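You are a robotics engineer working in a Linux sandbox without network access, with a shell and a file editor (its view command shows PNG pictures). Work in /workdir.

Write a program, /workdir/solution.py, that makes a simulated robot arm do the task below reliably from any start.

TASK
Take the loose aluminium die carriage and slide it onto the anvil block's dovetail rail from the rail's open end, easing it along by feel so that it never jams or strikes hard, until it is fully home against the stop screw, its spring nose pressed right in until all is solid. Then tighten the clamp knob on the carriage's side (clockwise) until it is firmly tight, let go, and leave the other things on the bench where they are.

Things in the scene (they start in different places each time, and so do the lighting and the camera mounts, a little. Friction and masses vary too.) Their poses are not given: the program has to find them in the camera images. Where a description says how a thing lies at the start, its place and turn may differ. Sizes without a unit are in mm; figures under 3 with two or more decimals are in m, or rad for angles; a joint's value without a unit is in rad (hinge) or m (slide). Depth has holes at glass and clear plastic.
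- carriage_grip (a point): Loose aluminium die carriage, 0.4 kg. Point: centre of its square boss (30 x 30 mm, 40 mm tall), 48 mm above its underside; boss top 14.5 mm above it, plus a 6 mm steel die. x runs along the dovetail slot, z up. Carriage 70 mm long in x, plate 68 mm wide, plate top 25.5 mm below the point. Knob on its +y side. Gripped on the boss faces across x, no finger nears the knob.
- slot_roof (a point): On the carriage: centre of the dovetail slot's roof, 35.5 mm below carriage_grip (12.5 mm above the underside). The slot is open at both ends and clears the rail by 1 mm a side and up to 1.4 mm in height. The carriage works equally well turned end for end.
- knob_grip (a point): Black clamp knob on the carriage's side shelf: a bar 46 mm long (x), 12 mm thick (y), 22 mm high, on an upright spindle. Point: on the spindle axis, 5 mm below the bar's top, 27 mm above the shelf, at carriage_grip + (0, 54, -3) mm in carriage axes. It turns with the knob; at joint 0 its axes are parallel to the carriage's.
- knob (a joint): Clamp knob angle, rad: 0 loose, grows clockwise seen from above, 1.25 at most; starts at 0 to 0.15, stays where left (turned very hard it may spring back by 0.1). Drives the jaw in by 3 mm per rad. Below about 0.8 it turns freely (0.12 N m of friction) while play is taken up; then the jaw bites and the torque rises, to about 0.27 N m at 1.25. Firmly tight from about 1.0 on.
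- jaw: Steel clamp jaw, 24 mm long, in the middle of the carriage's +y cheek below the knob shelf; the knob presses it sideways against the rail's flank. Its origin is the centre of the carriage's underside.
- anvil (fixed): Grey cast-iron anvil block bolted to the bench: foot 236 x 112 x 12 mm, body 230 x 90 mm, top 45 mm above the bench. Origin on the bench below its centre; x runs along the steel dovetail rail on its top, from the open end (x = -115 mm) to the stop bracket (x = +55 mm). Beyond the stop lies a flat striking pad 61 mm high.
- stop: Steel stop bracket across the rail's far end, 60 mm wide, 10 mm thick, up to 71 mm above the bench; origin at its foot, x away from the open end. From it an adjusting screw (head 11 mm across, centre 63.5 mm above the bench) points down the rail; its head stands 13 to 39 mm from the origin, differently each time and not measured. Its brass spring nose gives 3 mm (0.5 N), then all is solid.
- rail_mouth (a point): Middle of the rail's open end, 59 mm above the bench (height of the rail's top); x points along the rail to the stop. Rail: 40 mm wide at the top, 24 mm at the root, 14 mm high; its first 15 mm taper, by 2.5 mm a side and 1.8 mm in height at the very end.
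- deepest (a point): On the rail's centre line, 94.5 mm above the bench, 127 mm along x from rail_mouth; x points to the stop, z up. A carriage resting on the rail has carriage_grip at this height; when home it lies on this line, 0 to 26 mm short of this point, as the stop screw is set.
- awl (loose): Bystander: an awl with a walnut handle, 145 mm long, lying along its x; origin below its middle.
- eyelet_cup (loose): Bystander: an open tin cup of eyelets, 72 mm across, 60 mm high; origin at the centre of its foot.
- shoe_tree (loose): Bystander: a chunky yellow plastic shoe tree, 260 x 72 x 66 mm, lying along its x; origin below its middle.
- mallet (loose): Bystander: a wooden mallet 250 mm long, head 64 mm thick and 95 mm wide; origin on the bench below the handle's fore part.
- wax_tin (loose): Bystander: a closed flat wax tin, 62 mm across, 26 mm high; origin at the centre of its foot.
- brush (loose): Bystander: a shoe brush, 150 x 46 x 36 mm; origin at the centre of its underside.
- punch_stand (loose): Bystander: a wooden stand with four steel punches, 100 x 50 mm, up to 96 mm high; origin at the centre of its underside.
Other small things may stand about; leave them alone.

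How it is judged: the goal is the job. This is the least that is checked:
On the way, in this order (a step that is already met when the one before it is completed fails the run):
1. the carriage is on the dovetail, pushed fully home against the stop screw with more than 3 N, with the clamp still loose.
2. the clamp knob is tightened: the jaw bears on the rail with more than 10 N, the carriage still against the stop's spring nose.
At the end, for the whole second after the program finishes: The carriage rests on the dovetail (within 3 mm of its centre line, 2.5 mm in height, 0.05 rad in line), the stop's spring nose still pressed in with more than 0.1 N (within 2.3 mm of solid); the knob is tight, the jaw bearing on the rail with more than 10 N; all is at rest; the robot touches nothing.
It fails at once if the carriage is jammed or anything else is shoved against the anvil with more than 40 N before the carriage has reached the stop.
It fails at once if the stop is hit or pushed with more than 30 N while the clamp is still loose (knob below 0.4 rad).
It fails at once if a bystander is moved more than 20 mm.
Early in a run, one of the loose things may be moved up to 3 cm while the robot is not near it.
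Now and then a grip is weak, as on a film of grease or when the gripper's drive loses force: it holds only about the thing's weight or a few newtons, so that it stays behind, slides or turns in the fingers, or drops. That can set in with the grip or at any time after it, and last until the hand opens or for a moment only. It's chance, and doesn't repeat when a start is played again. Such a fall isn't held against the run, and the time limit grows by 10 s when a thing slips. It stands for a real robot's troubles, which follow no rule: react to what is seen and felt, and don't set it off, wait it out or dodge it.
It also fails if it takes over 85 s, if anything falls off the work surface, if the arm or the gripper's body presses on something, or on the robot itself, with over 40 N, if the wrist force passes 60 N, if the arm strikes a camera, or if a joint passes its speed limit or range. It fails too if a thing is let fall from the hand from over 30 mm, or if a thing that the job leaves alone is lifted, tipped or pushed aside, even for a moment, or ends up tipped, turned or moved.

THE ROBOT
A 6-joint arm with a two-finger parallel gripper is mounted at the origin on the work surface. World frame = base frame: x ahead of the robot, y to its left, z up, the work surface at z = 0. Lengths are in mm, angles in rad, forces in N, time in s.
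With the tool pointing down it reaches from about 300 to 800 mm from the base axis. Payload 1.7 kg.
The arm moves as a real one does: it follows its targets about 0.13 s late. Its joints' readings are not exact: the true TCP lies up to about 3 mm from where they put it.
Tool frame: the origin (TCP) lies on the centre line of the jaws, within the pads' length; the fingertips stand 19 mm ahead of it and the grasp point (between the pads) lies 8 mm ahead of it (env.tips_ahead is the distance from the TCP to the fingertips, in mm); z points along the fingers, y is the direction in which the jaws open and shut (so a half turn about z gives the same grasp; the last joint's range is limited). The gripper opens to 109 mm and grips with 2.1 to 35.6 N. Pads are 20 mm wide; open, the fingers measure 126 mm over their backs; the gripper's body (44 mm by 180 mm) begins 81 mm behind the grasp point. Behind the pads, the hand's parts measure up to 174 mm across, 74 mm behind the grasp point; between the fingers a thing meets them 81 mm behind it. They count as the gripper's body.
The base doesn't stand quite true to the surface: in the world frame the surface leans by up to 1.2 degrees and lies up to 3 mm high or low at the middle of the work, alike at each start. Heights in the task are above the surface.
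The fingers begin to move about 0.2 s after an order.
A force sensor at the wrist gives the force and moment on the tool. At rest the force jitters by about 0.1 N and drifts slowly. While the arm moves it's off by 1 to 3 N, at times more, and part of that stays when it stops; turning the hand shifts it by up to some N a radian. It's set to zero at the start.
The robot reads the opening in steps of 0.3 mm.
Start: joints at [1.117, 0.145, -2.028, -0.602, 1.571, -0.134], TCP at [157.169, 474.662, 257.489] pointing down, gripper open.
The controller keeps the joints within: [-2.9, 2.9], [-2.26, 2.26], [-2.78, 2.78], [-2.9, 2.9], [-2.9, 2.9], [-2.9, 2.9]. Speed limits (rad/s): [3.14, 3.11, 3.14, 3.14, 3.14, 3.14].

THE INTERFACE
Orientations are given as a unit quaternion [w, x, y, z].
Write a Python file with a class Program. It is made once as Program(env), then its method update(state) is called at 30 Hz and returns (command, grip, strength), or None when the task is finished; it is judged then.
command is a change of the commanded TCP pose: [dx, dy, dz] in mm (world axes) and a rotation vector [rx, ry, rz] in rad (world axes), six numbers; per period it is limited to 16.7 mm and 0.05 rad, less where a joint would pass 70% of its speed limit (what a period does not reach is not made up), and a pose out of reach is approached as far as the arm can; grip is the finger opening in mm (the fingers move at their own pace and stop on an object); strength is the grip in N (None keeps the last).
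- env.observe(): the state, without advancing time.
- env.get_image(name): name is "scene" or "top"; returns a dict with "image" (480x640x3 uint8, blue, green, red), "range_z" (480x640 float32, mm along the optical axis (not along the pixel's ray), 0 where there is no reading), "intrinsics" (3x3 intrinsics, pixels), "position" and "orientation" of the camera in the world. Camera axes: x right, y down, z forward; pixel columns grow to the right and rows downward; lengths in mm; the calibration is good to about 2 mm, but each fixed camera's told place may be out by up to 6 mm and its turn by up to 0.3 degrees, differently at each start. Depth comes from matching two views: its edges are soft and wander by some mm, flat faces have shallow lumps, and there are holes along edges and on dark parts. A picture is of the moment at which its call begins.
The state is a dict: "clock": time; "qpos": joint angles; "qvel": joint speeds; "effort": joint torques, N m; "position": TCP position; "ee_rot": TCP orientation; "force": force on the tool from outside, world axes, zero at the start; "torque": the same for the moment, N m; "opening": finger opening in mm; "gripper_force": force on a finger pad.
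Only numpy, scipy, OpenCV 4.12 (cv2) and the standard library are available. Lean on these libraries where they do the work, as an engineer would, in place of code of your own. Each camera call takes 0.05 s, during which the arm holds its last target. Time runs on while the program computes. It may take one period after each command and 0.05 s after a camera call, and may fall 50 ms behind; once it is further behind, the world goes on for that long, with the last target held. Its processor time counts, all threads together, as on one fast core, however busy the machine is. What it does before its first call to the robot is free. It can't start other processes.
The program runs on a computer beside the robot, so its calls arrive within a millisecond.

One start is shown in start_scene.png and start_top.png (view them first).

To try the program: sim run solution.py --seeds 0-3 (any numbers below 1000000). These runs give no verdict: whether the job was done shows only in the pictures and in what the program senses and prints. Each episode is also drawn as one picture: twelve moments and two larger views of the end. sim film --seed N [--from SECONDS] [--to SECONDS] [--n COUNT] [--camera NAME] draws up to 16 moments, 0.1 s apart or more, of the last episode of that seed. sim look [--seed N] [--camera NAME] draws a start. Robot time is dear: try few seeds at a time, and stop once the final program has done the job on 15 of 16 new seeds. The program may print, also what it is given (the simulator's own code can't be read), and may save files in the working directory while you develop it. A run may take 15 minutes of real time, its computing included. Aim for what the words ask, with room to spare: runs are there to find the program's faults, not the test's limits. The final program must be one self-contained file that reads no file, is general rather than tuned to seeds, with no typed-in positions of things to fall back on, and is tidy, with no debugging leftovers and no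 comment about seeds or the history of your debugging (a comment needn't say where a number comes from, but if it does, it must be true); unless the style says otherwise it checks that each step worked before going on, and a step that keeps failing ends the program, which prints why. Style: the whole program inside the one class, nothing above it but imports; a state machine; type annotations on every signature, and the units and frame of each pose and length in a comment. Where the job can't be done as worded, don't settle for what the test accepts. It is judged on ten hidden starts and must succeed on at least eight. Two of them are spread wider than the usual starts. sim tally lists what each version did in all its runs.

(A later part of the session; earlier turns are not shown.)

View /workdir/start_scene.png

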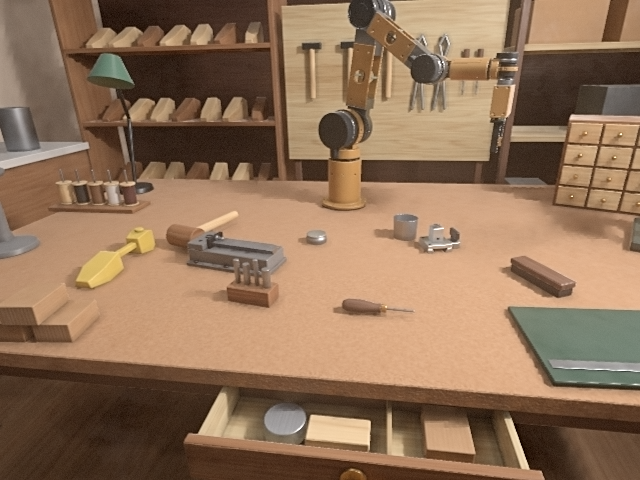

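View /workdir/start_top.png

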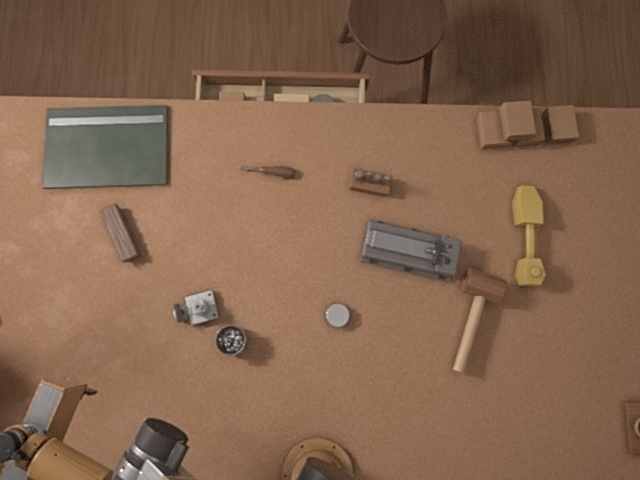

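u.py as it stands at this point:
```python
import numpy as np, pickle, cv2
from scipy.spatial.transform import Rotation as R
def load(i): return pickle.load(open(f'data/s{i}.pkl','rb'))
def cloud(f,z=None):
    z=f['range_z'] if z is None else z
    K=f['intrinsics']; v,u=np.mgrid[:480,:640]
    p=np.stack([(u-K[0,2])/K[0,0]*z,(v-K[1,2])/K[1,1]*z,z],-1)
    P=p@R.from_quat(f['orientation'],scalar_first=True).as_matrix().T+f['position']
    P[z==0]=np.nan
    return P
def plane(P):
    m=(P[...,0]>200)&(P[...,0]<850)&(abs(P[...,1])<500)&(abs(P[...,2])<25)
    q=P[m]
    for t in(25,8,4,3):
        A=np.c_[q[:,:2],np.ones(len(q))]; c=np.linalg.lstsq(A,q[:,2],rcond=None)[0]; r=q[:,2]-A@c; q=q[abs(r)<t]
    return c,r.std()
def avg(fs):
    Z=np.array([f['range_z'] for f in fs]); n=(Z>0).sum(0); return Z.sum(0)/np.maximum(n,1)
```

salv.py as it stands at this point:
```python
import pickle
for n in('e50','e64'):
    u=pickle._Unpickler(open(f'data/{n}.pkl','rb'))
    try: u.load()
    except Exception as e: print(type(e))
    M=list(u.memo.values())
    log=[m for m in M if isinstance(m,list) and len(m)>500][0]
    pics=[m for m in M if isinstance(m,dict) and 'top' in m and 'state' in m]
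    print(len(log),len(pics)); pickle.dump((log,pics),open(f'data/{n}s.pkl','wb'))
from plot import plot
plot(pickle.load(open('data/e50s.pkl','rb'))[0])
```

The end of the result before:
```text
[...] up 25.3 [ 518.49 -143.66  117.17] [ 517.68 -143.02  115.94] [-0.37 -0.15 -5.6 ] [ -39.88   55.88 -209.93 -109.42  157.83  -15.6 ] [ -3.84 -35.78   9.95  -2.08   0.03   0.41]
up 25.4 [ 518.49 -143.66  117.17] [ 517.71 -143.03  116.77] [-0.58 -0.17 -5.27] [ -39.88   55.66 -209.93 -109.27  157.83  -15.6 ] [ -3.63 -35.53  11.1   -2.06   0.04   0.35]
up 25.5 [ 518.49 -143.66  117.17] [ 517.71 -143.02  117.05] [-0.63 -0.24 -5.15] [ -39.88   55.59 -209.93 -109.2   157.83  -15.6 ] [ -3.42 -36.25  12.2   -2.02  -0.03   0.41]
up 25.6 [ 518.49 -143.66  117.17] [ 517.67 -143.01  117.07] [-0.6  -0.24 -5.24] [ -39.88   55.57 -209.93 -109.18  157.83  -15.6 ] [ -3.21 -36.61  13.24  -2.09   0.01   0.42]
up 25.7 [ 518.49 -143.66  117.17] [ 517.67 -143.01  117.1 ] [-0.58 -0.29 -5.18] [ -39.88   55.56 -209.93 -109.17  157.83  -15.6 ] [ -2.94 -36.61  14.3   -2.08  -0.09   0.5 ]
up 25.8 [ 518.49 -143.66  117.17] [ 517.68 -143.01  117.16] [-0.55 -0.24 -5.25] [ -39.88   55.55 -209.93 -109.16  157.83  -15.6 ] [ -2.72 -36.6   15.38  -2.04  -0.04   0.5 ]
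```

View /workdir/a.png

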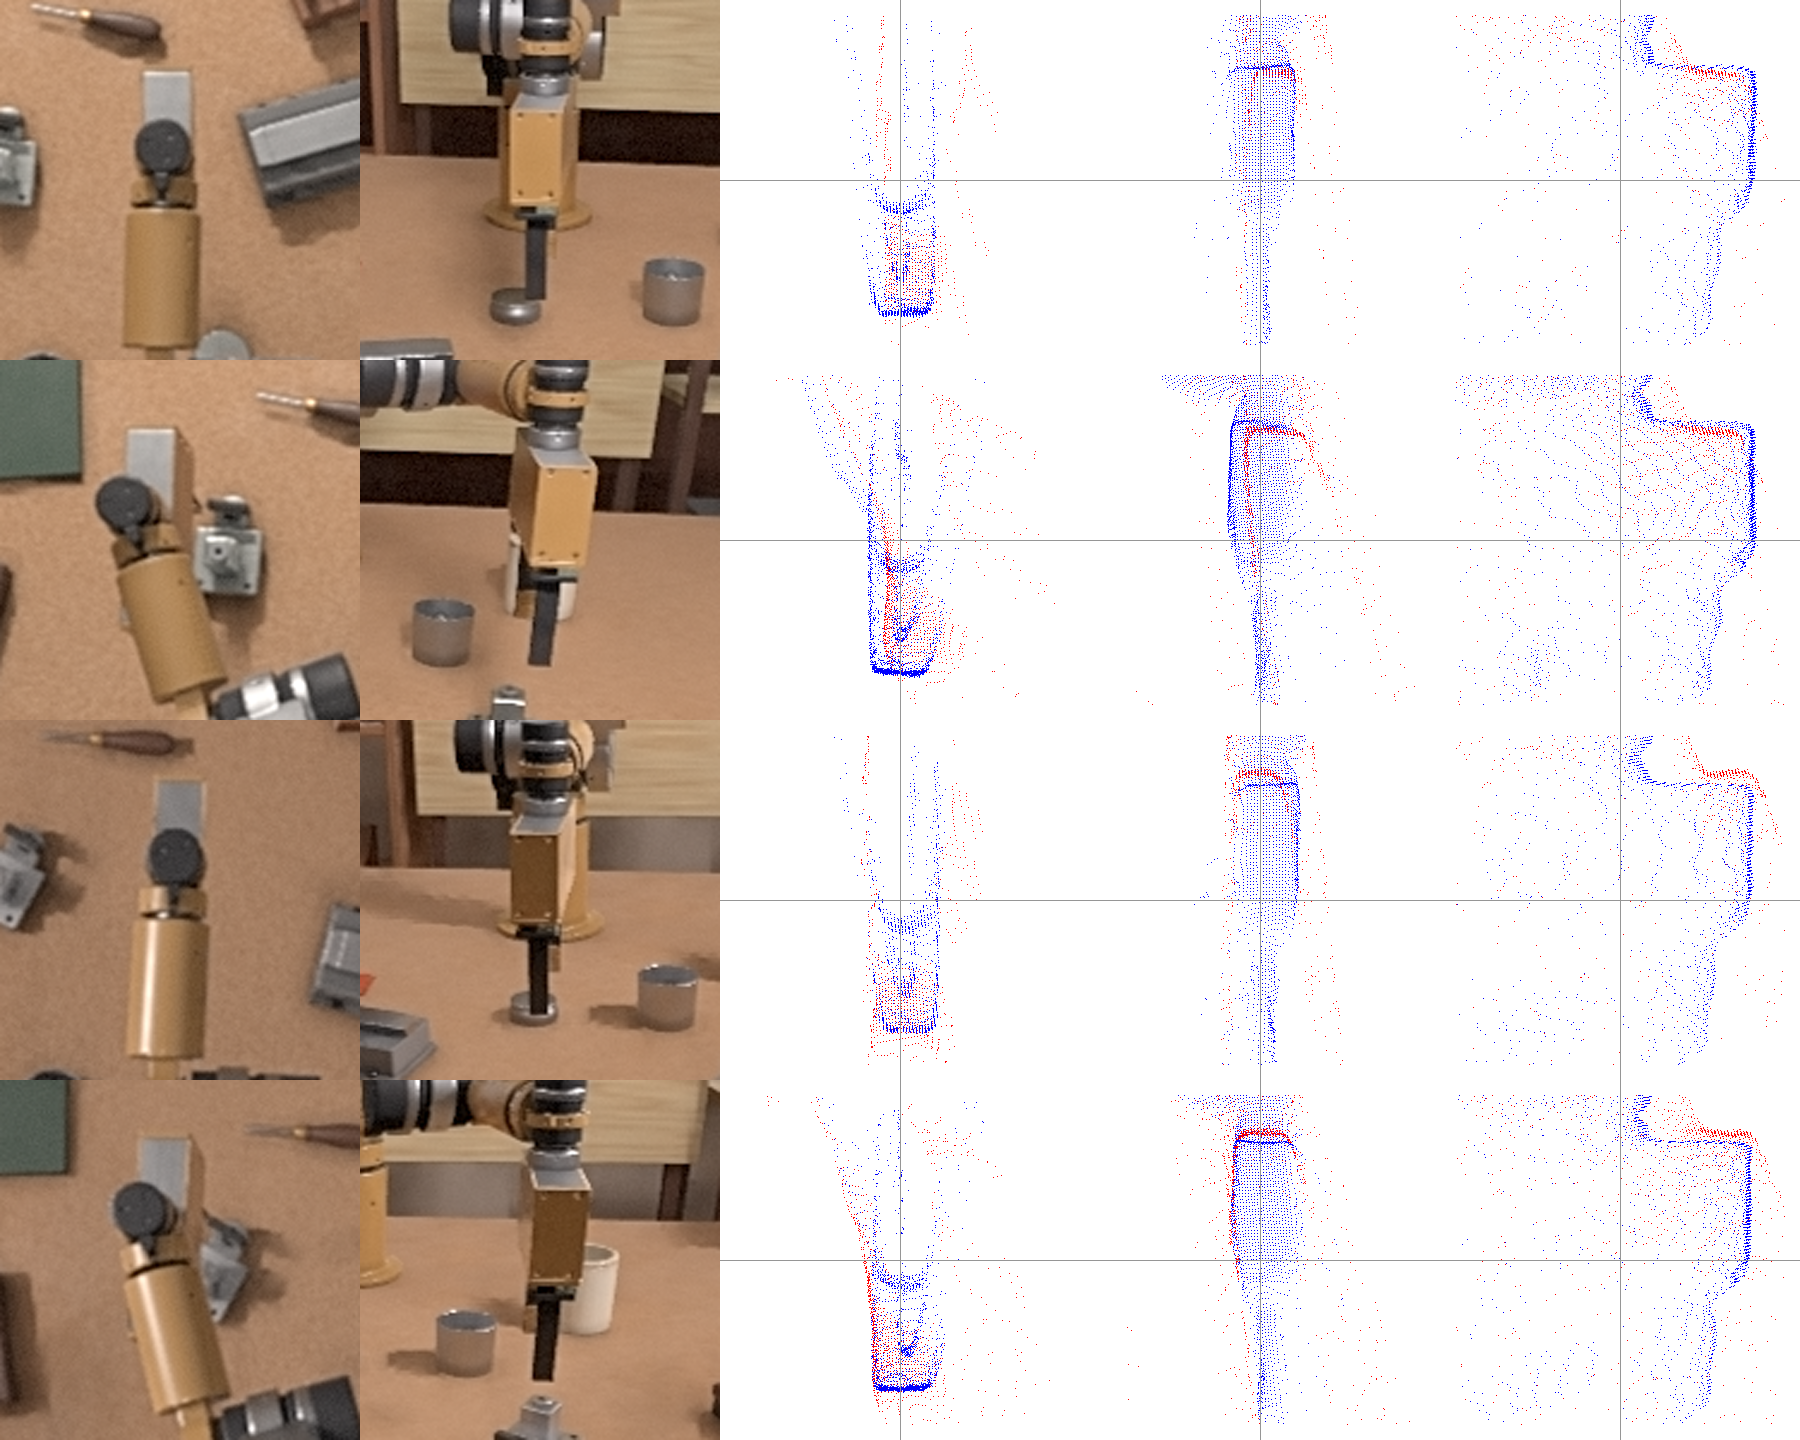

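```bash
cd /workdir; cat > solution.py <<'E'
from types import SimpleNamespace
from typing import Any, Callable, Generator, Optional, Sequence

import cv2
import numpy as np
from scipy import ndimage
from scipy.optimize import least_squares
from scipy.spatial.transform import Rotation


class Program:
    """Slides the die carriage home on the anvil's rail and clamps it.

    A state machine. Each state is a generator that yields once per control
    period and returns the name of the next state:

        survey > approach > pick > carry > touch_rail > enter > slide
               > take_knob > tighten > let_go > done

    A lost or crooked carriage leads back to survey by way of set_down and
    withdraw. A step that keeps failing ends the program.

    Units are mm, rad, N, N m and s. The bench frame is the world frame tilted
    about MIDDLE so that z is the height above the bench. A pose is
    (x, y, z, yaw) in the bench frame; the tool always points straight down in
    it. The rail frame lies on the bench below the rail's mouth, x to the stop.
    A "seen" pose still contains the camera's mounting error.
    """

    PERIOD = 1 / 30                          # s
    MIDDLE = np.array([550.0, 0.0, 0.0])     # mm, world: middle of the reach
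    MAP_CORNER = np.array([150.0, -600.0])   # mm, bench: cell (0, 0) of the height map
    MAP_SHAPE = (250, 420)                   # cells along bench x and y
    CELL = 3.0                               # mm

    # Shapes as boxes (x0, x1, y0, y1, z0, z1): mm, from the centre of the thing's underside.
    ANVIL = np.array([[-118, 118, -56, 56, 0, 12],       # foot
                      [-115, 115, -45, 45, 0, 45],       # body
                      [-115, 55, -20, 20, 45, 59],       # rail
                      [50, 60, -30, 30, 45, 71],         # stop bracket
                      [62, 115, -45, 45, 45, 61.0]])     # striking pad
    CARRIAGE = np.array([[-35, 35, -34, 34, 0, 22.5],    # plate
                         [-15, 15, -15, 15, 22.5, 62.5],  # boss
                         [-7, 7, -7, 7, 62.5, 68.5],     # die
                         [-16, 16, 34, 70, 0, 18],       # shelf
                         [-23, 23, 48, 60, 28, 50]])     # knob

    RAIL_MOUTH = -115.0        # mm, anvil x
    RAIL_TOP = 59.0            # mm, bench z
    HOME = (101.0, 127.0)      # mm, rail x: range of the carriage's centre when home
    HALF_LENGTH = 35.0         # mm, carriage x
    SLOT_DEPTH = 12.5          # mm, carriage z
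    KNOB_OFFSET = 54.0         # mm, carriage y
    SWEEP = 85.0               # mm, radius kept free around the carried carriage
    GRIP_HEIGHT = 50.0         # mm, TCP above the carriage's underside, on the boss
    KNOB_HEIGHT = 51.0         # mm, TCP above the carriage's underside, on the knob
    HOVER_HEIGHT = 112.0       # mm, TCP above the carriage's underside, clear of the die
    HAND_TOP = 153.0           # mm, top of the gripper's body above the TCP
    HAND_HALF = (22.0, 90.0)   # mm, tool x and y: half size of the gripper's body
    BOSS_WIDTH = 30.0          # mm, between the fingers
    KNOB_WIDTH = 12.0          # mm, between the fingers
    BOSS_OPENING = 56.0        # mm, between the fingers
    KNOB_OPENING = 32.0        # mm, between the fingers
    FIRM, GENTLE = 35.6, 6.0   # N, grip
    WRIST_RANGE = 2.65         # rad, the part of the last joint's range that is used
    KNOB_START = 0.08          # rad, knob angle at which it is gripped
    KNOB_TIGHT = 1.21          # rad, knob angle to which it is turned
    TRIES = 4                  # failures of one kind that end the program

    def __init__(self, env: Any) -> None:
        cv2.setNumThreads(1)
        self.env = env
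        self.states = {state.__name__: state for state in (
            self.survey, self.approach, self.pick, self.carry, self.touch_rail,
            self.enter, self.slide, self.take_knob, self.tighten, self.let_go,
            self.set_down, self.withdraw)}
        self.state = "survey"
        self.running = self.survey()
        self.failures: dict[str, int] = {}

        self.sensed: dict[str, Any] = {}
        self.tilt = Rotation.identity()  # bench axes to world axes
        self.sent = None                 # commanded TCP: (mm, Rotation), world
        self.target = None               # pose: where the TCP is wanted
        self.pose = np.zeros(4)          # pose: where the TCP is
        self.lookout = None              # pose from which the arm hides nothing
        self.wrench = np.zeros(6)        # N and N m on the tool, bench axes
        self.wrench_zero = np.zeros(6)   # the same, as read out of contact
        self.opening = self.BOSS_OPENING
        self.strength = self.FIRM

        self.anvil = None                # seen pose, top camera
        self.carriage = np.zeros(4)      # seen pose, top camera
        self.carriage_side_view = np.zeros(4)  # seen pose, scene camera
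        self.obstacles = np.zeros(self.MAP_SHAPE)  # mm, bench z: highest thing within SWEEP
        self.rail = np.zeros(4)          # pose of the rail frame
        self.rail_yaw = 0.0              # rad, bench: the tool's yaw on the rail
        self.knob_side = 1.0             # sign of the knob's rail y
        self.ride_height = 0.0           # mm, bench z of the TCP with the carriage on the rail
        self.home = np.zeros(4)          # pose of the TCP with the carriage home
        self.knob_zero = 0.0             # rad, bench: the tool's yaw at knob angle 0

    def update(self, state: dict[str, Any]) -> Optional[tuple[np.ndarray, float, float]]:
        """Runs the present state for one period."""
        self.sense(state)
        while True:
            try:
                next(self.running)
                return self.command(), self.opening, self.strength
            except StopIteration as end:
                self.state = end.value
                if self.state in ("done", "failed"):
                    return None
                self.running = self.states[self.state]()

    def retry(self, reason: str, state: str) -> str:
        """Counts a failure and names the state to go on with."""
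        self.failures[reason] = self.failures.get(reason, 0) + 1
        if self.failures[reason] >= self.TRIES:
            print(f"Giving up: {reason} ({self.TRIES} times).")
            return "failed"
        print(f"Trying again at {self.sensed['clock']:.1f} s: {reason}.")
        return state

    # ------------------------------------------------------------------ states

    def survey(self) -> Generator[None, None, str]:
        """Finds the bench, the anvil, the carriage and whatever stands in the way."""
        shots = [self.shoot("top", 5), self.shoot("scene", 3)]
        if self.lookout is None:
            normal = sum(shot.normal for shot in shots)
            self.tilt = Rotation.align_vectors([normal], [[0, 0, 1]])[0]
            self.sense(self.sensed)
            self.lookout, self.target = self.pose.copy(), self.pose.copy()
        yield
        top, scene = shots
        points = self.cloud(top)
        heights = self.height_map(points)
        if self.anvil is None:
            anvil = self.find(points, heights, self.ANVIL)
            if anvil is None:
                return self.retry("the anvil is not to be seen", "withdraw")
            self.anvil = self.align_with_rail(top, anvil)
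        carriage = self.find(points, heights, self.CARRIAGE)
        if carriage is None:
            return self.retry("no upright carriage is to be seen", "withdraw")
        self.carriage = self.centre_on_die(top, carriage)
        self.carriage_side_view = self.fit(self.cloud(scene), self.CARRIAGE, carriage)
        self.rail = self.offset(self.anvil, self.RAIL_MOUTH)

        others = points[self.distance(points, self.CARRIAGE, carriage) > 12]
        size = 2 * round(self.SWEEP / self.CELL) + 1
        self.obstacles = cv2.dilate(cv2.medianBlur(self.height_map(others), 3),
                                    cv2.getStructuringElement(cv2.MORPH_ELLIPSE, (size, size)))
        return "approach"

    def approach(self) -> Generator[None, None, str]:
        """Lowers the open fingers around the boss, if the carriage still lies where it was seen."""
        hover = np.array([*self.carriage[:2], self.carriage[2] + self.HOVER_HEIGHT, self.plan_turns()])
        self.opening, self.strength = self.BOSS_OPENING, self.FIRM
        yield from self.move(hover + [0, 0, 50, 0], 380)
        yield from self.move(hover, 200)
        yield from self.tare()
        again = self.fit(self.cloud(self.shoot("scene", 3)), self.CARRIAGE, self.carriage_side_view)
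        change = again - self.carriage_side_view
        if np.linalg.norm(change[:2]) > 2.5 or abs(change[3]) > 0.1:
            return self.retry("the carriage has been moved", "withdraw")
        error = self.camera_error()
        if error is None:
            return self.retry("the hand is not to be seen", "withdraw")
        hover -= error
        yield from self.move(hover, 100)
        grasp = hover - [0, 0, self.HOVER_HEIGHT - self.GRIP_HEIGHT, 0]
        if not (yield from self.move(grasp, 55, self.bumped)):
            return self.retry("the fingers landed on something", "withdraw")
        return "pick"

    def pick(self) -> Generator[None, None, str]:
        """Grips the boss and lifts the carriage just off the bench."""
        yield from self.tare()
        if not (yield from self.grip(self.BOSS_WIDTH)):
            return self.retry("the fingers have no firm hold of the boss", "withdraw")
        yield from self.move(self.target + [0, 0, 20, 0], 60)
        yield from self.wait(0.3)
        self.weight = (yield from self.mean_wrench()) - self.wrench_zero
        if not self.holds(self.BOSS_WIDTH) or self.weight[2] > -2.5:
            return self.retry("the carriage did not come along", "set_down")
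        return "carry"

    def carry(self) -> Generator[None, None, str]:
        """Carries the carriage to just above the rail's open end."""
        above = np.array([*self.offset(self.rail, 10)[:2],
                          self.RAIL_TOP + self.GRIP_HEIGHT + 16, self.rail_yaw])
        if not (yield from self.follow(self.route(above), 260, self.slipped)):
            return self.retry("the carriage slipped in the fingers", "set_down")
        yield from self.tare()
        error = self.camera_error()
        if error is None:
            return self.retry("the hand is not to be seen", "set_down")
        self.rail -= error
        return "touch_rail"

    def touch_rail(self) -> Generator[None, None, str]:
        """Finds the rail's height by touching its top with the carriage's underside."""
        expected = self.RAIL_TOP + self.GRIP_HEIGHT  # mm, bench z of the TCP
        yield from self.move(self.on_rail(10, 0, expected + 7), 25, self.bumped)
        touched = yield from self.creep(np.array([0, 0, -1.0]), 16, 6, 2.0)
        yield from self.wait(0.1)
        contact = self.pose[2]
        yield from self.move(self.target + [0, 0, 9, 0], 60)
        if not touched or abs(contact - expected) > 4.5 or self.slipped():
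            return self.retry("the carriage does not meet the rail's top where it should", "set_down")
        self.ride_height = contact - self.SLOT_DEPTH
        return "enter"

    def enter(self) -> Generator[None, None, str]:
        """Feeds the slot over the rail's tapered end, stepping aside if a cheek catches."""
        run_up = -self.HALF_LENGTH - 14               # mm, rail x
        across, height = 0.0, self.ride_height + 0.9  # mm, rail y and z
        yield from self.move(self.on_rail(run_up, across, self.target[2]), 150)
        for _ in range(3):
            start = self.on_rail(run_up, across, height)
            yield from self.move(start, 40)
            yield from self.tare()
            if self.slipped():
                break
            self.target[:3] += np.clip(start - self.pose, -1.5, 1.5)[:3]
            if (yield from self.ease(-self.HALF_LENGTH + 22, 11, 6.0)):
                return "slide"
            across = self.local(self.pose[:3], self.rail)[1] + 2.5 * np.sign(self.load()[5])
            height += 0.5
            yield from self.move(self.target + self.along_rail(run_up - self.travel()), 40)
        return self.retry("the carriage does not go onto the rail", "set_down")

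    def slide(self) -> Generator[None, None, str]:
        """Eases the carriage along the rail and presses it against the stop."""
        if (yield from self.ease(self.HOME[0] - 10, 28, 10.0)):
            yield from self.ease(self.HOME[1] + 10, 7, 9.0)
        yield from self.wait(0.2)
        reached = self.travel()
        yield from self.wait(0.4)
        if self.slipped():
            yield from self.regrip(self.BOSS_WIDTH)
            return self.retry("the grip on the boss gave way", "slide")
        if not self.HOME[0] - 6 < reached < self.HOME[1] + 7:
            yield from self.move(self.target + self.along_rail(-6), 20)
            yield from self.relax(0.8)
            return self.retry("the carriage stopped away from the stop screw", "slide")
        if self.load()[0] > -7 or self.travel() - reached > 0.5:
            return self.retry("the stop does not feel solid", "slide")
        self.home = self.pose.copy()
        return "take_knob"

    def take_knob(self) -> Generator[None, None, str]:
        """Lets go of the boss and brings the open fingers around the knob."""
        yield from self.release(self.BOSS_OPENING)
        x, y, _ = self.local(self.home[:3], self.rail)
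        underside = self.ride_height - self.GRIP_HEIGHT  # mm, bench z
        knob = self.on_rail(x - 0.5, y + self.knob_side * self.KNOB_OFFSET, underside + self.KNOB_HEIGHT)
        self.knob_zero = min((self.rail_yaw - np.pi / 2, self.rail_yaw + np.pi / 2),
                             key=lambda yaw: abs(self.wrist_angle(knob, yaw - self.KNOB_TIGHT / 2)))
        knob[3] = self.knob_zero - self.KNOB_START
        clear = underside + self.HOVER_HEIGHT - 10       # mm, bench z
        yield from self.move(self.at_height(self.target, clear), 150)
        self.opening = self.KNOB_OPENING
        yield from self.move(self.at_height(knob, clear), 150)
        yield from self.tare()
        if not (yield from self.move(knob, 50, self.bumped)):
            yield from self.move(self.at_height(knob, clear), 100)
            return self.retry("the fingers do not get around the knob", "take_knob")
        yield from self.tare()
        self.target[:3] += np.clip(knob - self.pose, -1.5, 1.5)[:3]
        return "tighten"

    def tighten(self) -> Generator[None, None, str]:
        """Turns the knob clockwise, meanwhile holding the carriage against the stop by it."""
        press = 4.0  # N, toward the stop
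        if not (yield from self.regrip(self.KNOB_WIDTH)):
            return self.retry("the fingers have no firm hold of the knob", "tighten")
        if not (yield from self.creep(self.along_rail(1)[:3], 7, 4, press)):
            return self.retry("the carriage is not against the stop", "tighten")
        torque = 0.0  # N m, smoothed
        while (self.knob_zero - self.target[3] < self.KNOB_TIGHT and torque < 0.4
               and self.holds(self.KNOB_WIDTH)):
            self.target[3] -= 0.45 * self.PERIOD
            self.give_way((1, 1, 1), press)
            yield
            torque += 0.3 * (self.load()[5] - torque)
        torque = ((yield from self.mean_wrench()) - self.wrench_zero)[5]
        angle = self.knob_zero - self.pose[3]
        if not self.holds(self.KNOB_WIDTH):
            return self.retry("the knob slipped in the fingers", "tighten")
        if angle < 1.05 or torque < 0.15:
            return self.retry("the knob does not feel tight", "tighten")
        print(f"Knob tightened to {angle:.2f} rad with {torque:.2f} N m.")
        return "let_go"

    def let_go(self) -> Generator[None, None, str]:
        """Opens the fingers and lifts them clear."""
        if not (yield from self.release(self.KNOB_OPENING)):
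            return self.retry("the fingers do not open", "let_go")
        yield from self.move(self.target + [0, 0, 80, 0], 150)
        yield from self.wait(0.3)
        return "done"

    def set_down(self) -> Generator[None, None, str]:
        """Stands the carriage, if it is still in the hand, on the nearest free part of the bench."""
        yield from self.wait(0.3)
        if self.empty():
            return "withdraw"
        free = np.argwhere(self.obstacles < 9) * self.CELL + self.MAP_CORNER  # mm, bench
        reach = np.linalg.norm(free, axis=1)
        free = free[(free[:, 0] > 350) & (reach < 720)]
        spot = free[np.linalg.norm(free - self.target[:2], axis=1).argmin()]
        if np.linalg.norm(spot - self.target[:2]) > 5:
            line = np.linspace(self.target[:2], spot, 20)
            clear = max(self.target[2], self.obstacle_heights(line).max() + self.GRIP_HEIGHT + 40)
            yield from self.move(self.at_height(self.target, clear), 120, self.empty)
            yield from self.move(np.array([*spot, *self.target[2:]]), 200, self.empty)
        low = min(self.target[2], self.GRIP_HEIGHT + 45)
        yield from self.move(self.at_height(self.target, low), 150, self.empty)
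        yield from self.tare()
        rest = self.at_height(self.target, self.GRIP_HEIGHT)
        yield from self.move(rest, 35, lambda: self.empty() or self.load()[2] > 2)
        self.strength = self.GENTLE  # lets a crooked carriage swing level
        yield from self.wait(0.3)
        yield from self.move(rest, 35, lambda: self.empty() or self.load()[2] > 9)
        return "withdraw"

    def withdraw(self) -> Generator[None, None, str]:
        """Opens the hand and takes the arm out of the cameras' way."""
        yield from self.release(self.BOSS_OPENING)
        yield from self.move(self.at_height(self.target, max(self.target[2], 160)), 250)
        yield from self.move(self.lookout, 420)
        yield from self.wait(0.1)
        return "survey"

    # ---------------------------------------------------------------- planning

    def wrist_angle(self, place: np.ndarray, yaw: float) -> float:
        """About where the last joint (rad) stands with the tool at a place (mm, bench) and yaw."""
        swing = np.arctan2(place[1], place[0]) - np.arctan2(self.pose[1], self.pose[0])
        return self.sensed["qpos"][5] + swing - (yaw - self.pose[3])

    def plan_turns(self) -> float:
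        """Chooses which way round the carriage goes on; returns the yaw (rad, bench) to pick it at."""
        quarters = np.pi * (np.arange(-4, 4) + 0.5)
        options = []
        for pick in self.carriage[3] + quarters:
            for place in self.rail[3] + quarters:
                wrist = max(abs(self.wrist_angle(self.carriage, pick)), abs(self.wrist_angle(self.rail, place)))
                if wrist > self.WRIST_RANGE:
                    continue
                side = np.sign(np.cos(self.carriage[3] + place - pick - self.rail[3]))
                reach = np.linalg.norm(self.offset(self.rail, self.HOME[1], side * self.KNOB_OFFSET)[:2])
                strain = max(0.0, abs(reach - self.MIDDLE[0]) - 180) / 5
                options.append((abs(place - pick) + 0.3 * abs(pick - self.pose[3]) + wrist + strain,
                                pick, place, side))
        _, pick, self.rail_yaw, self.knob_side = min(options)
        return pick

    def obstacle_heights(self, places: np.ndarray) -> np.ndarray:
        """Height (mm) that the carriage must clear at each place (mm, bench)."""
        cells = (places[:, :2] - self.MAP_CORNER) / self.CELL
        return ndimage.map_coordinates(self.obstacles, cells.T, order=0, mode="nearest")

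    def route(self, goal: np.ndarray) -> np.ndarray:
        """Poses that take the carriage to a goal pose: around things if that is easy, else over them."""
        line = np.linspace(self.target, goal, 80)
        dx, dy = (goal - self.target)[:2]
        bow = np.outer(np.sin(np.linspace(0, np.pi, 80)), [-dy, dx, 0, 0]) / np.hypot(dx, dy)
        costs = {}
        for width in range(-100, 101, 20):  # mm, sideways at the middle
            path = line + width * bow
            strain = np.abs(np.linalg.norm(path[:, :2], axis=1) - self.MIDDLE[0]).max() - 190
            costs[width] = self.obstacle_heights(path).mean() + 0.03 * abs(width) + max(0.0, strain)
        path = line + min(costs, key=costs.get) * bow
        needed = self.obstacle_heights(path) + self.GRIP_HEIGHT + 16
        apart = np.linalg.norm(path[:, None, :2] - path[None, :, :2], axis=2)
        path[:, 2] = (needed - 0.8 * np.maximum(apart - 10, 0)).max(axis=1)
        return np.vstack([self.target, path, goal])

    # ------------------------------------------------------------------ motion

    def command(self) -> np.ndarray:
        """The step (mm and rad, world) from the last commanded TCP pose to the target."""
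        position = self.tilt.apply(self.target[:3] - self.MIDDLE) + self.MIDDLE
        rotation = self.tilt * Rotation.from_euler("xz", [np.pi, self.target[3]])
        step = np.r_[position - self.sent[0], (rotation * self.sent[1].inv()).as_rotvec()]
        self.sent = (position, rotation)
        return step

    def wait(self, seconds: float) -> Generator[None, None, None]:
        """Holds the target."""
        for _ in range(round(seconds / self.PERIOD)):
            yield

    def follow(self, path: np.ndarray, speed: float,
               stop: Optional[Callable[[], bool]] = None) -> Generator[None, None, bool]:
        """Runs smoothly through poses at up to speed (mm/s); False if stop() cut it short."""
        steps = np.diff(path, axis=0)
        lengths = np.linalg.norm(steps[:, :3], axis=1)
        times = np.r_[0, np.cumsum(np.maximum(lengths / speed, np.abs(steps[:, 3]) / 1.35) + 1e-9)]
        duration = max(1.5 * times[-1], np.sqrt(6 * lengths.sum() / 900))  # at most 900 mm/s^2
        count = int(duration / self.PERIOD) + 1
        for share in np.arange(1, count + 1) / count:
            if stop is not None and stop():
                return False
            moment = times[-1] * share ** 2 * (3 - 2 * share)
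            self.target = np.array([np.interp(moment, times, axis) for axis in path.T])
            yield
        return True

    def move(self, goal: np.ndarray, speed: float,
             stop: Optional[Callable[[], bool]] = None) -> Generator[None, None, bool]:
        """Moves straight to a pose; if stop() cuts it short, stays where the arm is and returns False."""
        arrived = yield from self.follow(np.array([self.target, goal]), speed, stop)
        if not arrived:
            self.target[:3] = self.pose[:3]
        return arrived

    def creep(self, direction: np.ndarray, length: float, speed: float,
              force: float) -> Generator[None, None, bool]:
        """Goes up to length (mm) in a direction (bench) at speed (mm/s); True once force (N) resists."""
        for _ in range(round(length / speed / self.PERIOD)):
            if (self.wrench_zero - self.wrench)[:3] @ direction > force:
                return True
            self.target[:3] += direction * speed * self.PERIOD
            yield
        return False

    def give_way(self, axes: Sequence[int], press: float = 0.0) -> None:
        """Yields for one period to the force along the chosen rail axes, but for a press (N) along x."""
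        force = self.load()[:3] + [press, 0, 0]
        velocity = np.clip(0.55 * (force - np.clip(force, -0.8, 0.8)), -4, 4) * axes  # mm/s, rail
        self.target[:3] += self.turned(velocity, self.rail[3]) * self.PERIOD

    def relax(self, seconds: float) -> Generator[None, None, None]:
        """Lets the hand drift to where nothing pushes it."""
        for _ in self.wait(seconds):
            self.give_way((1, 1, 1))
            yield

    def ease(self, goal: float, speed: float, limit: float) -> Generator[None, None, bool]:
        """Slides to goal (mm, rail x) at speed (mm/s), led by the rail; False if limit (N) resists."""
        pace = 0.0  # mm/s
        while self.local(self.target[:3], self.rail)[0] < goal:
            load = self.load()
            if -load[0] > limit or np.linalg.norm(load[:3]) > 22 or self.slipped():
                return False
            wanted = speed * np.clip(1.25 - np.linalg.norm(load[:3]) / limit, 0.35, 1)
            pace = min(wanted, pace + 80 * self.PERIOD)
            self.target += self.along_rail(pace * self.PERIOD)
            self.give_way((0, 1, 1))
            if self.travel() > 15:  # far enough on for the rail to set the yaw
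                self.target[3] += 0.1 * (load[5] - np.clip(load[5], -0.06, 0.06)) * self.PERIOD
            yield
        return True

    # ----------------------------------------------------------------- fingers

    def grip(self, width: float) -> Generator[None, None, bool]:
        """Closes the fingers firmly; True if they hold something of that width (mm)."""
        self.opening, self.strength = 0.0, self.FIRM
        yield from self.wait(0.75)
        return self.holds(width)

    def regrip(self, width: float) -> Generator[None, None, bool]:
        """Takes a fresh grip on a part (width in mm) that the rail holds, centring the hand by feel."""
        yield from self.release(width + 20)
        self.opening, self.strength = 0.0, self.GENTLE
        yield from self.relax(1.0)
        self.strength = self.FIRM
        yield from self.relax(0.5)
        return self.holds(width)

    def release(self, opening: float) -> Generator[None, None, bool]:
        """Opens the fingers; True once they have reached the opening (mm)."""
        self.opening, self.strength = opening, self.FIRM
        for _ in self.wait(1.5):
            yield
            if self.sensed["opening"] > opening - 2:
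                return True
        return False

    def holds(self, width: float) -> bool:
        """Whether the fingers press firmly and squarely on something of that width (mm)."""
        return abs(self.sensed["opening"] - width) < 2 and self.sensed["gripper_force"] > self.FIRM / 2

    def slipped(self) -> bool:
        """Whether the grip on the boss has given way."""
        return not self.holds(self.BOSS_WIDTH)

    def empty(self) -> bool:
        """Whether the fingers have shut on nothing."""
        return self.sensed["opening"] < 5

    # -------------------------------------------------------------------- feel

    def sense(self, state: dict[str, Any]) -> None:
        """Takes the robot's readings into the bench frame."""
        self.sensed = state
        rotation = Rotation.from_quat(state["ee_rot"], scalar_first=True)
        if self.sent is None:
            self.sent = (np.array(state["position"]), rotation)
        to_bench = self.tilt.inv()
        heading = (to_bench * rotation).apply([1, 0, 0])
        yaw = np.unwrap([self.pose[3], np.arctan2(heading[1], heading[0])])[1]
        self.pose = np.r_[to_bench.apply(state["position"] - self.MIDDLE) + self.MIDDLE, yaw]
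        self.wrench = to_bench.apply([state["force"], state["torque"]]).ravel()

    def mean_wrench(self) -> Generator[None, None, np.ndarray]:
        """The wrench (N and N m, bench axes) averaged over a moment."""
        readings = []
        for _ in self.wait(0.17):
            readings.append(self.wrench)
            yield
        return np.mean(readings, axis=0)

    def tare(self) -> Generator[None, None, None]:
        """Lets the arm settle and takes the present wrench as no contact."""
        yield from self.wait(0.27)
        self.wrench_zero = yield from self.mean_wrench()

    def load(self) -> np.ndarray:
        """Contact force and moment on the tool (N and N m, rail axes)."""
        return self.turned((self.wrench - self.wrench_zero).reshape(2, 3), -self.rail[3]).ravel()

    def bumped(self) -> bool:
        """Whether the tool has come down on something."""
        return self.load()[2] > 4.5

    # ------------------------------------------------------------------ frames

    @staticmethod
    def turned(vectors: np.ndarray, yaw: float) -> np.ndarray:
        """Vectors (..., 3) turned by yaw (rad) about z."""
        return vectors @ Rotation.from_rotvec([0, 0, yaw]).as_matrix().T

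    @staticmethod
    def at_height(pose: np.ndarray, z: float) -> np.ndarray:
        """The pose moved to height z (mm, bench)."""
        return np.array([pose[0], pose[1], z, pose[3]])

    def offset(self, pose: np.ndarray, x: float, y: float = 0.0) -> np.ndarray:
        """The pose shifted by x and y (mm) along its own axes."""
        return pose + np.r_[self.turned(np.array([x, y, 0.0]), pose[3]), 0]

    def local(self, points: np.ndarray, pose: np.ndarray) -> np.ndarray:
        """Points (mm, bench) in the frame of a pose."""
        return self.turned(points - pose[:3], -pose[3])

    def on_rail(self, x: float, y: float, z: float) -> np.ndarray:
        """The pose of the tool at (x, y, z) (mm, rail) with the carriage in line."""
        return np.array([*self.offset(self.rail, x, y)[:2], z, self.rail_yaw])

    def along_rail(self, length: float) -> np.ndarray:
        """The change of pose that goes length (mm) toward the stop."""
        return self.offset(self.rail, length) - self.rail

    def travel(self) -> float:
        """Where the TCP is (mm, rail x)."""
        return self.local(self.pose[:3], self.rail)[0]

    # ------------------------------------------------------------------- sight

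    def shoot(self, camera: str, count: int) -> SimpleNamespace:
        """Averages pictures and fits the bench's plane to their depth.

        The shot has: image; height (mm above the bench per pixel, NaN where
        unknown); eye (mm, world); rays (world, per pixel); projection (world
        direction to pixel); normal (of the bench, world).
        """
        frames = [self.env.get_image(camera) for _ in range(count)]
        depths = np.array([frame["range_z"] for frame in frames])
        readings = np.count_nonzero(depths, axis=0)
        depth = np.where(readings > 0, depths.sum(axis=0) / np.maximum(readings, 1), np.nan)
        eye = np.array(frames[0]["position"])
        axes = Rotation.from_quat(frames[0]["orientation"], scalar_first=True).as_matrix()
        projection = frames[0]["intrinsics"] @ axes.T
        rows, columns = np.indices(depth.shape)
        rays = np.dstack([columns, rows, np.ones(depth.shape)]) @ np.linalg.inv(projection).T
        points = rays * depth[..., None] + eye - self.MIDDLE

        sample = points[::3, ::3]
        sample = sample[(np.abs(sample) < [320, 550, 40]).all(axis=2)]
        terms = np.c_[sample[:, :2], np.ones(len(sample))]
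        plane = np.array([0, 0, np.median(sample[:, 2])])
        for band in (15, 8, 5, 4):  # mm
            near = np.abs(sample[:, 2] - terms @ plane) < band
            plane = np.linalg.lstsq(terms[near], sample[near, 2])[0]
        normal = np.array([-plane[0], -plane[1], 1])
        image = np.mean([frame["image"] for frame in frames], axis=0, dtype=np.float32)
        return SimpleNamespace(image=image, height=points @ normal - plane[2], eye=eye,
                               rays=rays, projection=projection, normal=normal)

    def cloud(self, shot: SimpleNamespace) -> np.ndarray:
        """Seen points (mm, bench) of the things that stand on the bench."""
        raised = (shot.height > 6) & (shot.height < 160)
        eye = self.tilt.inv().apply(shot.eye - self.MIDDLE) + self.MIDDLE
        rays = self.tilt.inv().apply(shot.rays[raised])
        return eye + rays * ((shot.height[raised] - eye[2]) / rays[:, 2])[:, None]

    def height_map(self, points: np.ndarray) -> np.ndarray:
        """The highest of the points (mm, bench) in each cell of the map."""
        cells = np.round((points[:, :2] - self.MAP_CORNER) / self.CELL).astype(int)
        inside = ((cells >= 0) & (cells < self.MAP_SHAPE)).all(axis=1)
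        heights = np.zeros(self.MAP_SHAPE, np.float32)
        np.maximum.at(heights, tuple(cells[inside].T), points[inside, 2].astype(np.float32))
        return heights

    def distance(self, points: np.ndarray, boxes: np.ndarray, pose: np.ndarray) -> np.ndarray:
        """Signed distance (mm) of points (mm, bench) from a shape at a pose."""
        local = self.local(points, pose)[:, None]
        beyond = np.maximum(boxes[:, ::2] - local, local - boxes[:, 1::2])
        return (np.linalg.norm(np.maximum(beyond, 0), axis=2) + np.minimum(beyond.max(axis=2), 0)).min(axis=1)

    def find(self, points: np.ndarray, heights: np.ndarray, boxes: np.ndarray) -> Optional[np.ndarray]:
        """The seen pose of an upright shape anywhere on the height map, or None."""
        radius = int((np.hypot(np.abs(boxes[:, :2]).max(), np.abs(boxes[:, 2:4]).max()) + 8) / self.CELL)
        span = np.arange(-radius, radius + 1) * self.CELL
        grid = np.stack(np.meshgrid(span, span, [0.0], indexing="ij"), axis=-1)
        matches = []
        for yaw in np.linspace(-np.pi, np.pi, 36, endpoint=False):
            local = self.turned(grid, -yaw)[..., :2]
            beyond = np.maximum(boxes[:, 0:4:2] - local, local - boxes[:, 1:4:2]).max(axis=3)
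            template = ((beyond <= 0) * boxes[:, 5]).max(axis=2).astype(np.float32)
            mask = (beyond.min(axis=2) < 8).astype(np.float32)
            misfit, _, (j, i), _ = cv2.minMaxLoc(cv2.matchTemplate(heights, template, cv2.TM_SQDIFF, mask=mask))
            x, y = self.MAP_CORNER + (np.array([i, j]) + radius) * self.CELL
            matches.append((misfit / np.square(template).sum(), x, y, 0.0, yaw))
        misfit, *guess = min(matches)
        pose = self.fit(points, boxes, np.array(guess))
        gaps = self.distance(points[points[:, 2] > 10], boxes, pose)
        self.quality = (misfit, np.sum(np.abs(gaps) < 5) / max(np.sum(gaps < 12), 1))
        return pose if misfit < 0.45 and self.quality[1] > 0.75 else None

    def fit(self, points: np.ndarray, boxes: np.ndarray, guess: np.ndarray) -> np.ndarray:
        """The pose near a guessed pose at which a shape best fits the points (mm, bench)."""
        points = points[(points[:, 2] > 10) & (np.linalg.norm(points - guess[:3], axis=1) < 160)]
        pose = guess
        for band in (16, 6):  # mm
            near = points[self.distance(points, boxes, pose) < band]
            if len(near) < 30:
                break
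            near = near[::len(near) // 1200 + 1]
            best = least_squares(lambda flat: self.distance(near, boxes, np.insert(flat, 2, 0)),
                                 np.delete(pose, 2), loss="soft_l1", f_scale=2,
                                 x_scale=[1, 1, 0.02], max_nfev=15)
            pose = np.insert(best.x, 2, 0)
        return pose

    def patch(self, shot: SimpleNamespace, picture: np.ndarray, pose: np.ndarray,
              xs: np.ndarray, ys: np.ndarray) -> np.ndarray:
        """A picture of a shot resampled on the level grid xs by ys (mm, in the frame of a pose)."""
        grid = np.stack(np.meshgrid(xs, ys, [0.0], indexing="ij"), axis=-1).reshape(-1, 3)
        world = self.tilt.apply(self.turned(grid, pose[3]) + pose[:3] - self.MIDDLE) + self.MIDDLE
        pixels = ((world - shot.eye) @ shot.projection.T).reshape(len(xs), len(ys), 3)
        pixels = (pixels[..., :2] / pixels[..., 2:]).astype(np.float32)
        return np.atleast_3d(cv2.remap(picture, pixels, None, cv2.INTER_CUBIC))

    def edge_shift(self, shot: SimpleNamespace, picture: np.ndarray, pose: np.ndarray,
                   xs: np.ndarray, edges: Sequence[float], reach: float) -> float:
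        """How far (mm, up to reach) edges that run along xs lie from y = edges (mm, frame of the pose)."""
        shifts = np.arange(-reach - 3, reach + 3.1, 0.25)
        score = np.abs(shifts) <= reach
        for edge in edges:
            profile = self.patch(shot, picture, pose, xs, edge + shifts).mean(axis=0)
            score = score * np.linalg.norm(ndimage.gaussian_filter1d(profile, 4, axis=0, order=1), axis=1)
        return shifts[score.argmax()]

    def align_with_rail(self, shot: SimpleNamespace, anvil: np.ndarray) -> np.ndarray:
        """The anvil's seen pose, sharpened by its long edges in the colour picture."""
        top = self.at_height(anvil, self.RAIL_TOP)
        turns = np.linspace(-0.05, 0.05, 31)
        sharpness = []
        for turn in turns:
            view = self.patch(shot, shot.image, top + [0, 0, 0, turn], np.arange(-100, 100, 2), np.arange(-70, 71))
            sharpness.append(np.square(np.diff(view.mean(axis=0), axis=0)).sum())
        peak = np.clip(np.argmax(sharpness), 3, len(turns) - 4)
        curve = np.polyfit(turns[peak - 3:peak + 4], sharpness[peak - 3:peak + 4], 2)
        top[3] += np.clip(-curve[1] / (2 * curve[0]), turns[0], turns[-1])
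        shift = self.edge_shift(shot, shot.image, top, np.arange(-98, 0), (-20, 20), 5)
        return self.at_height(self.offset(top, 0, shift), 0)

    def centre_on_die(self, shot: SimpleNamespace, carriage: np.ndarray) -> np.ndarray:
        """The carriage's seen pose, sharpened by the dark bore of its die where that shows."""
        span = np.arange(-14, 14.1, 0.25)  # mm, carriage x and y
        top = carriage + [0, 0, self.CARRIAGE[:, 5].max(), 0]
        spot = ndimage.gaussian_laplace(self.patch(shot, shot.image, top, span, span).mean(axis=2), 8)
        radius = np.hypot(span[:, None], span)
        i, j = ndimage.maximum_position(spot, radius < 6)
        return self.offset(carriage, span[i], span[j]) if radius[i, j] < 5.5 else carriage

    def camera_error(self) -> Optional[np.ndarray]:
        """Seen pose minus the arm's own pose near the hand, from the outline of the gripper's body."""
        shot = self.shoot("top", 3)
        known = self.pose + [0, 0, self.HAND_TOP, np.pi / 2]  # x along the body
        outward = np.cos(known[3] - np.arctan2(known[1], known[0]))
        ends = np.array([end for end in (-1, 1) if end * outward > -0.25])  # those the forearm leaves in view
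        half_width, half_length = self.HAND_HALF
        along, across = np.outer(ends, np.arange(58, 80)).ravel(), np.arange(-14, 15)  # mm, on the body
        level = (np.abs(shot.height - known[2]) < 25).astype(np.float32)
        seen = known
        for picture, reach in ((cv2.GaussianBlur(level, (0, 0), 1.2), 18), (shot.image, 6)):
            seen = self.offset(seen, 0, self.edge_shift(shot, picture, seen, along, (-half_width, half_width), reach))
            seen = self.offset(seen, self.edge_shift(shot, picture, seen - [0, 0, 0, np.pi / 2], across,
                                                     ends * half_length, reach))
        if self.patch(shot, level, seen, along, across).mean() < 0.6:
            return None
        return 1.1 * (seen - known)  # the part due to the camera's turn grows toward the bench
E
cat > tail.py <<'E'

import pickle as _pk
_Base=Program
class Program(_Base):
    def __init__(s,env):
        super().__init__(env); s.log=[]; s.shots=[]; s.last=None; s.name=None; np.set_printoptions(precision=2,suppress=True,linewidth=200)
    def shoot(s,c,n):
        r=super().shoot(c,n)
        if s.name is None: s.name='data/r%d.pkl'%(r.eye[0]*1000); print('LOG',s.name)
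        if len(s.shots)<24: s.shots.append((s.state,c,s.pose.copy(),r.image.astype(np.uint8),r.height.astype(np.float16),r.eye,r.projection))
        return r
    def find(s,*a):
        r=super().find(*a); print('  find',r,np.array(getattr(s,'quality',0))); return r
    def camera_error(s):
        r=super().camera_error(); print('  camerr',r); return r
    def centre_on_die(s,a,c):
        r=super().centre_on_die(a,c); print('  die',r-c); return r
    def align_with_rail(s,a,c):
        r=super().align_with_rail(a,c); print('  rail',(r-c)*[1,1,1,57.3],'tilt',s.tilt.as_rotvec()*1000); return r
    def update(s,st):
        r=super().update(st)
        s.log.append((s.state,np.r_[s.local(s.target[:3],s.rail),s.target[3]],np.r_[s.local(s.pose[:3],s.rail),s.pose[3]],dict(st,torque=s.load()[3:],raw=s.wrench),s.load()[:3]))
        if s.state!=s.last:
            F=np.array([l[4] for l in s.log[getattr(s,'i0',0):]]); s.i0=len(s.log)-1
            print('%.1f'%st['clock'],s.last,'>',s.state,'at',s.log[-1][2],'F',s.load()[:3],'max',abs(F).max(0),'open %.1f'%st['opening']); 
            if s.last=='pick' and hasattr(s,'weight'):
                w=s.turned(s.weight.reshape(2,3),-s.carriage[3]); print('  weight',w[0],'com',np.array([w[1,1],-w[1,0]])/-w[0,2]*1000,'side',s.knob_side)
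            if s.state=='enter': print('  ride %.2f'%s.ride_height)
            s.last=s.state
        if r is None or (st['clock']>80 and len(s.log)%90==0): _pk.dump((s.log,s.shots,dict(tilt=s.tilt,rail=s.rail,anvil=s.anvil,carriage=s.carriage,side=s.knob_side)),open(s.name,'wb'))
        return r
E
cat > go.sh <<'E'
cat solution.py tail.py > dev.py; sim run dev.py --seeds $1 > last.log; cat last.log >> all.log
awk '/^seed [0-9]+:/{s=$2+0} /LOG/{print "mv "$2" data/run"s".pkl"}' last.log | sh; grep -v -e LOG -e printed last.log
E
cat > t3.py <<'E'
from u import *; from solution import Program; import time
np.set_printoptions(precision=2,suppress=True)
class Env:
    def __init__(s,d): s.d=d; s.i=0
    def get_image(s,c): s.i+=1; return s.d[c][s.i%len(s.d[c])]
exec(open('tail.py').read())
for i in range(8):
    d=load(i); p=Program(Env(d)); t=time.process_time(); p.update(d['state']); p.update(d['state']); print(time.process_time()-t)
for n in('e64','e50'):
    log,pics=pickle.load(open(f'data/{n}s.pkl','rb')); p=Program(Env(pics[0])); p.update(pics[0]['state'])
    for d in pics[1:]: p.env=Env(d); p.sense(d['state']); p.camera_error()
E
python3 t3.py | grep -v '>'
```

```text
LOG data/r325136.pkl
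  find [ 630.46 -216.5     0.     -1.86] [0.1  0.93]
  rail [-1.44  0.43  0.    0.15] tilt [ 3.88 -5.98  0.  ]
  find [544.78 405.38   0.    -2.83] [0.22 0.92]
  die [ 2.52 -1.29  0.    0.  ]
1.4121376849999998
LOG data/r307453.pkl
  find [ 644.29 -131.66    0.     -1.29] [0.11 0.91]
  rail [-0.48 -0.13  0.   -0.84] tilt [ 5.52 -8.65  0.  ]
  find [579.6  265.41   0.    -1.59] [0.17 0.9 ]
  die [-1.04 -2.23  0.    0.  ]
1.3558711430000003
LOG data/r318838.pkl
  find [ 508.88 -208.18    0.     -1.82] [0.09 0.92]
  rail [-0.24  0.06  0.    0.56] tilt [  3.83 -10.46   0.  ]
  find [586.13 240.63   0.    -2.1 ] [0.21 0.92]
  die [-1.75 -1.    0.    0.  ]
1.3477501279999995
LOG data/r331859.pkl
  find [462.35 -37.38   0.    -1.54] [0.04 0.95]
  rail [-0.5  -0.03  0.    1.34] tilt [-1.57 -8.26  0.  ]
  find [488.29 305.99   0.     0.51] [0.18 0.92]
  die [-0.75 -3.28  0.    0.  ]
1.318911946
LOG data/r308481.pkl
  find [ 666.85 -209.18    0.     -1.84] [0.13 0.93]
  rail [0.   0.   0.   1.22] tilt [ 0.65 -6.02  0.  ]
  find [512.38 180.41   0.     2.42] [0.15 0.9 ]
  die [-0.87 -0.23  0.    0.  ]
1.3585206749999994
LOG data/r317481.pkl
  find [ 541.76 -187.46    0.     -1.71] [0.07 0.92]
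  rail [-1.24  0.16  0.    0.29] tilt [-0.13 -7.13  0.  ]
  find [547.   251.6    0.    -2.17] [0.17 0.91]
  die [ 0.94 -2.16  0.    0.  ]
1.1171763810000002
LOG data/r344627.pkl
  find [467.79 -68.92   0.    -1.64] [0.07 0.94]
  rail [-0.25  0.02  0.   -0.26] tilt [-1.21 -9.55  0.  ]
  find [505.46 336.49   0.    -2.01] [0.19 0.91]
  die [-1.03  0.76  0.    0.  ]
1.4232855640000004
LOG data/r304384.pkl
  find [604.2  -60.95   0.    -1.72] [0.07 0.93]
  rail [-0.74  0.12  0.   -0.63] tilt [ 1.03 -9.13  0.  ]
  find [557.95 356.03   0.     2.61] [0.21 0.87]
  die [-1.02 -1.72  0.    0.  ]
1.4083855209999996
LOG data/r307453.pkl
  camerr [-9.08  8.25  0.    0.  ]
  camerr [-7.97 11.55  0.    0.  ]
LOG data/r318838.pkl
  camerr [4.95 5.23 0.   0.  ]
  camerr [5.23 5.22 0.   0.  ]
```

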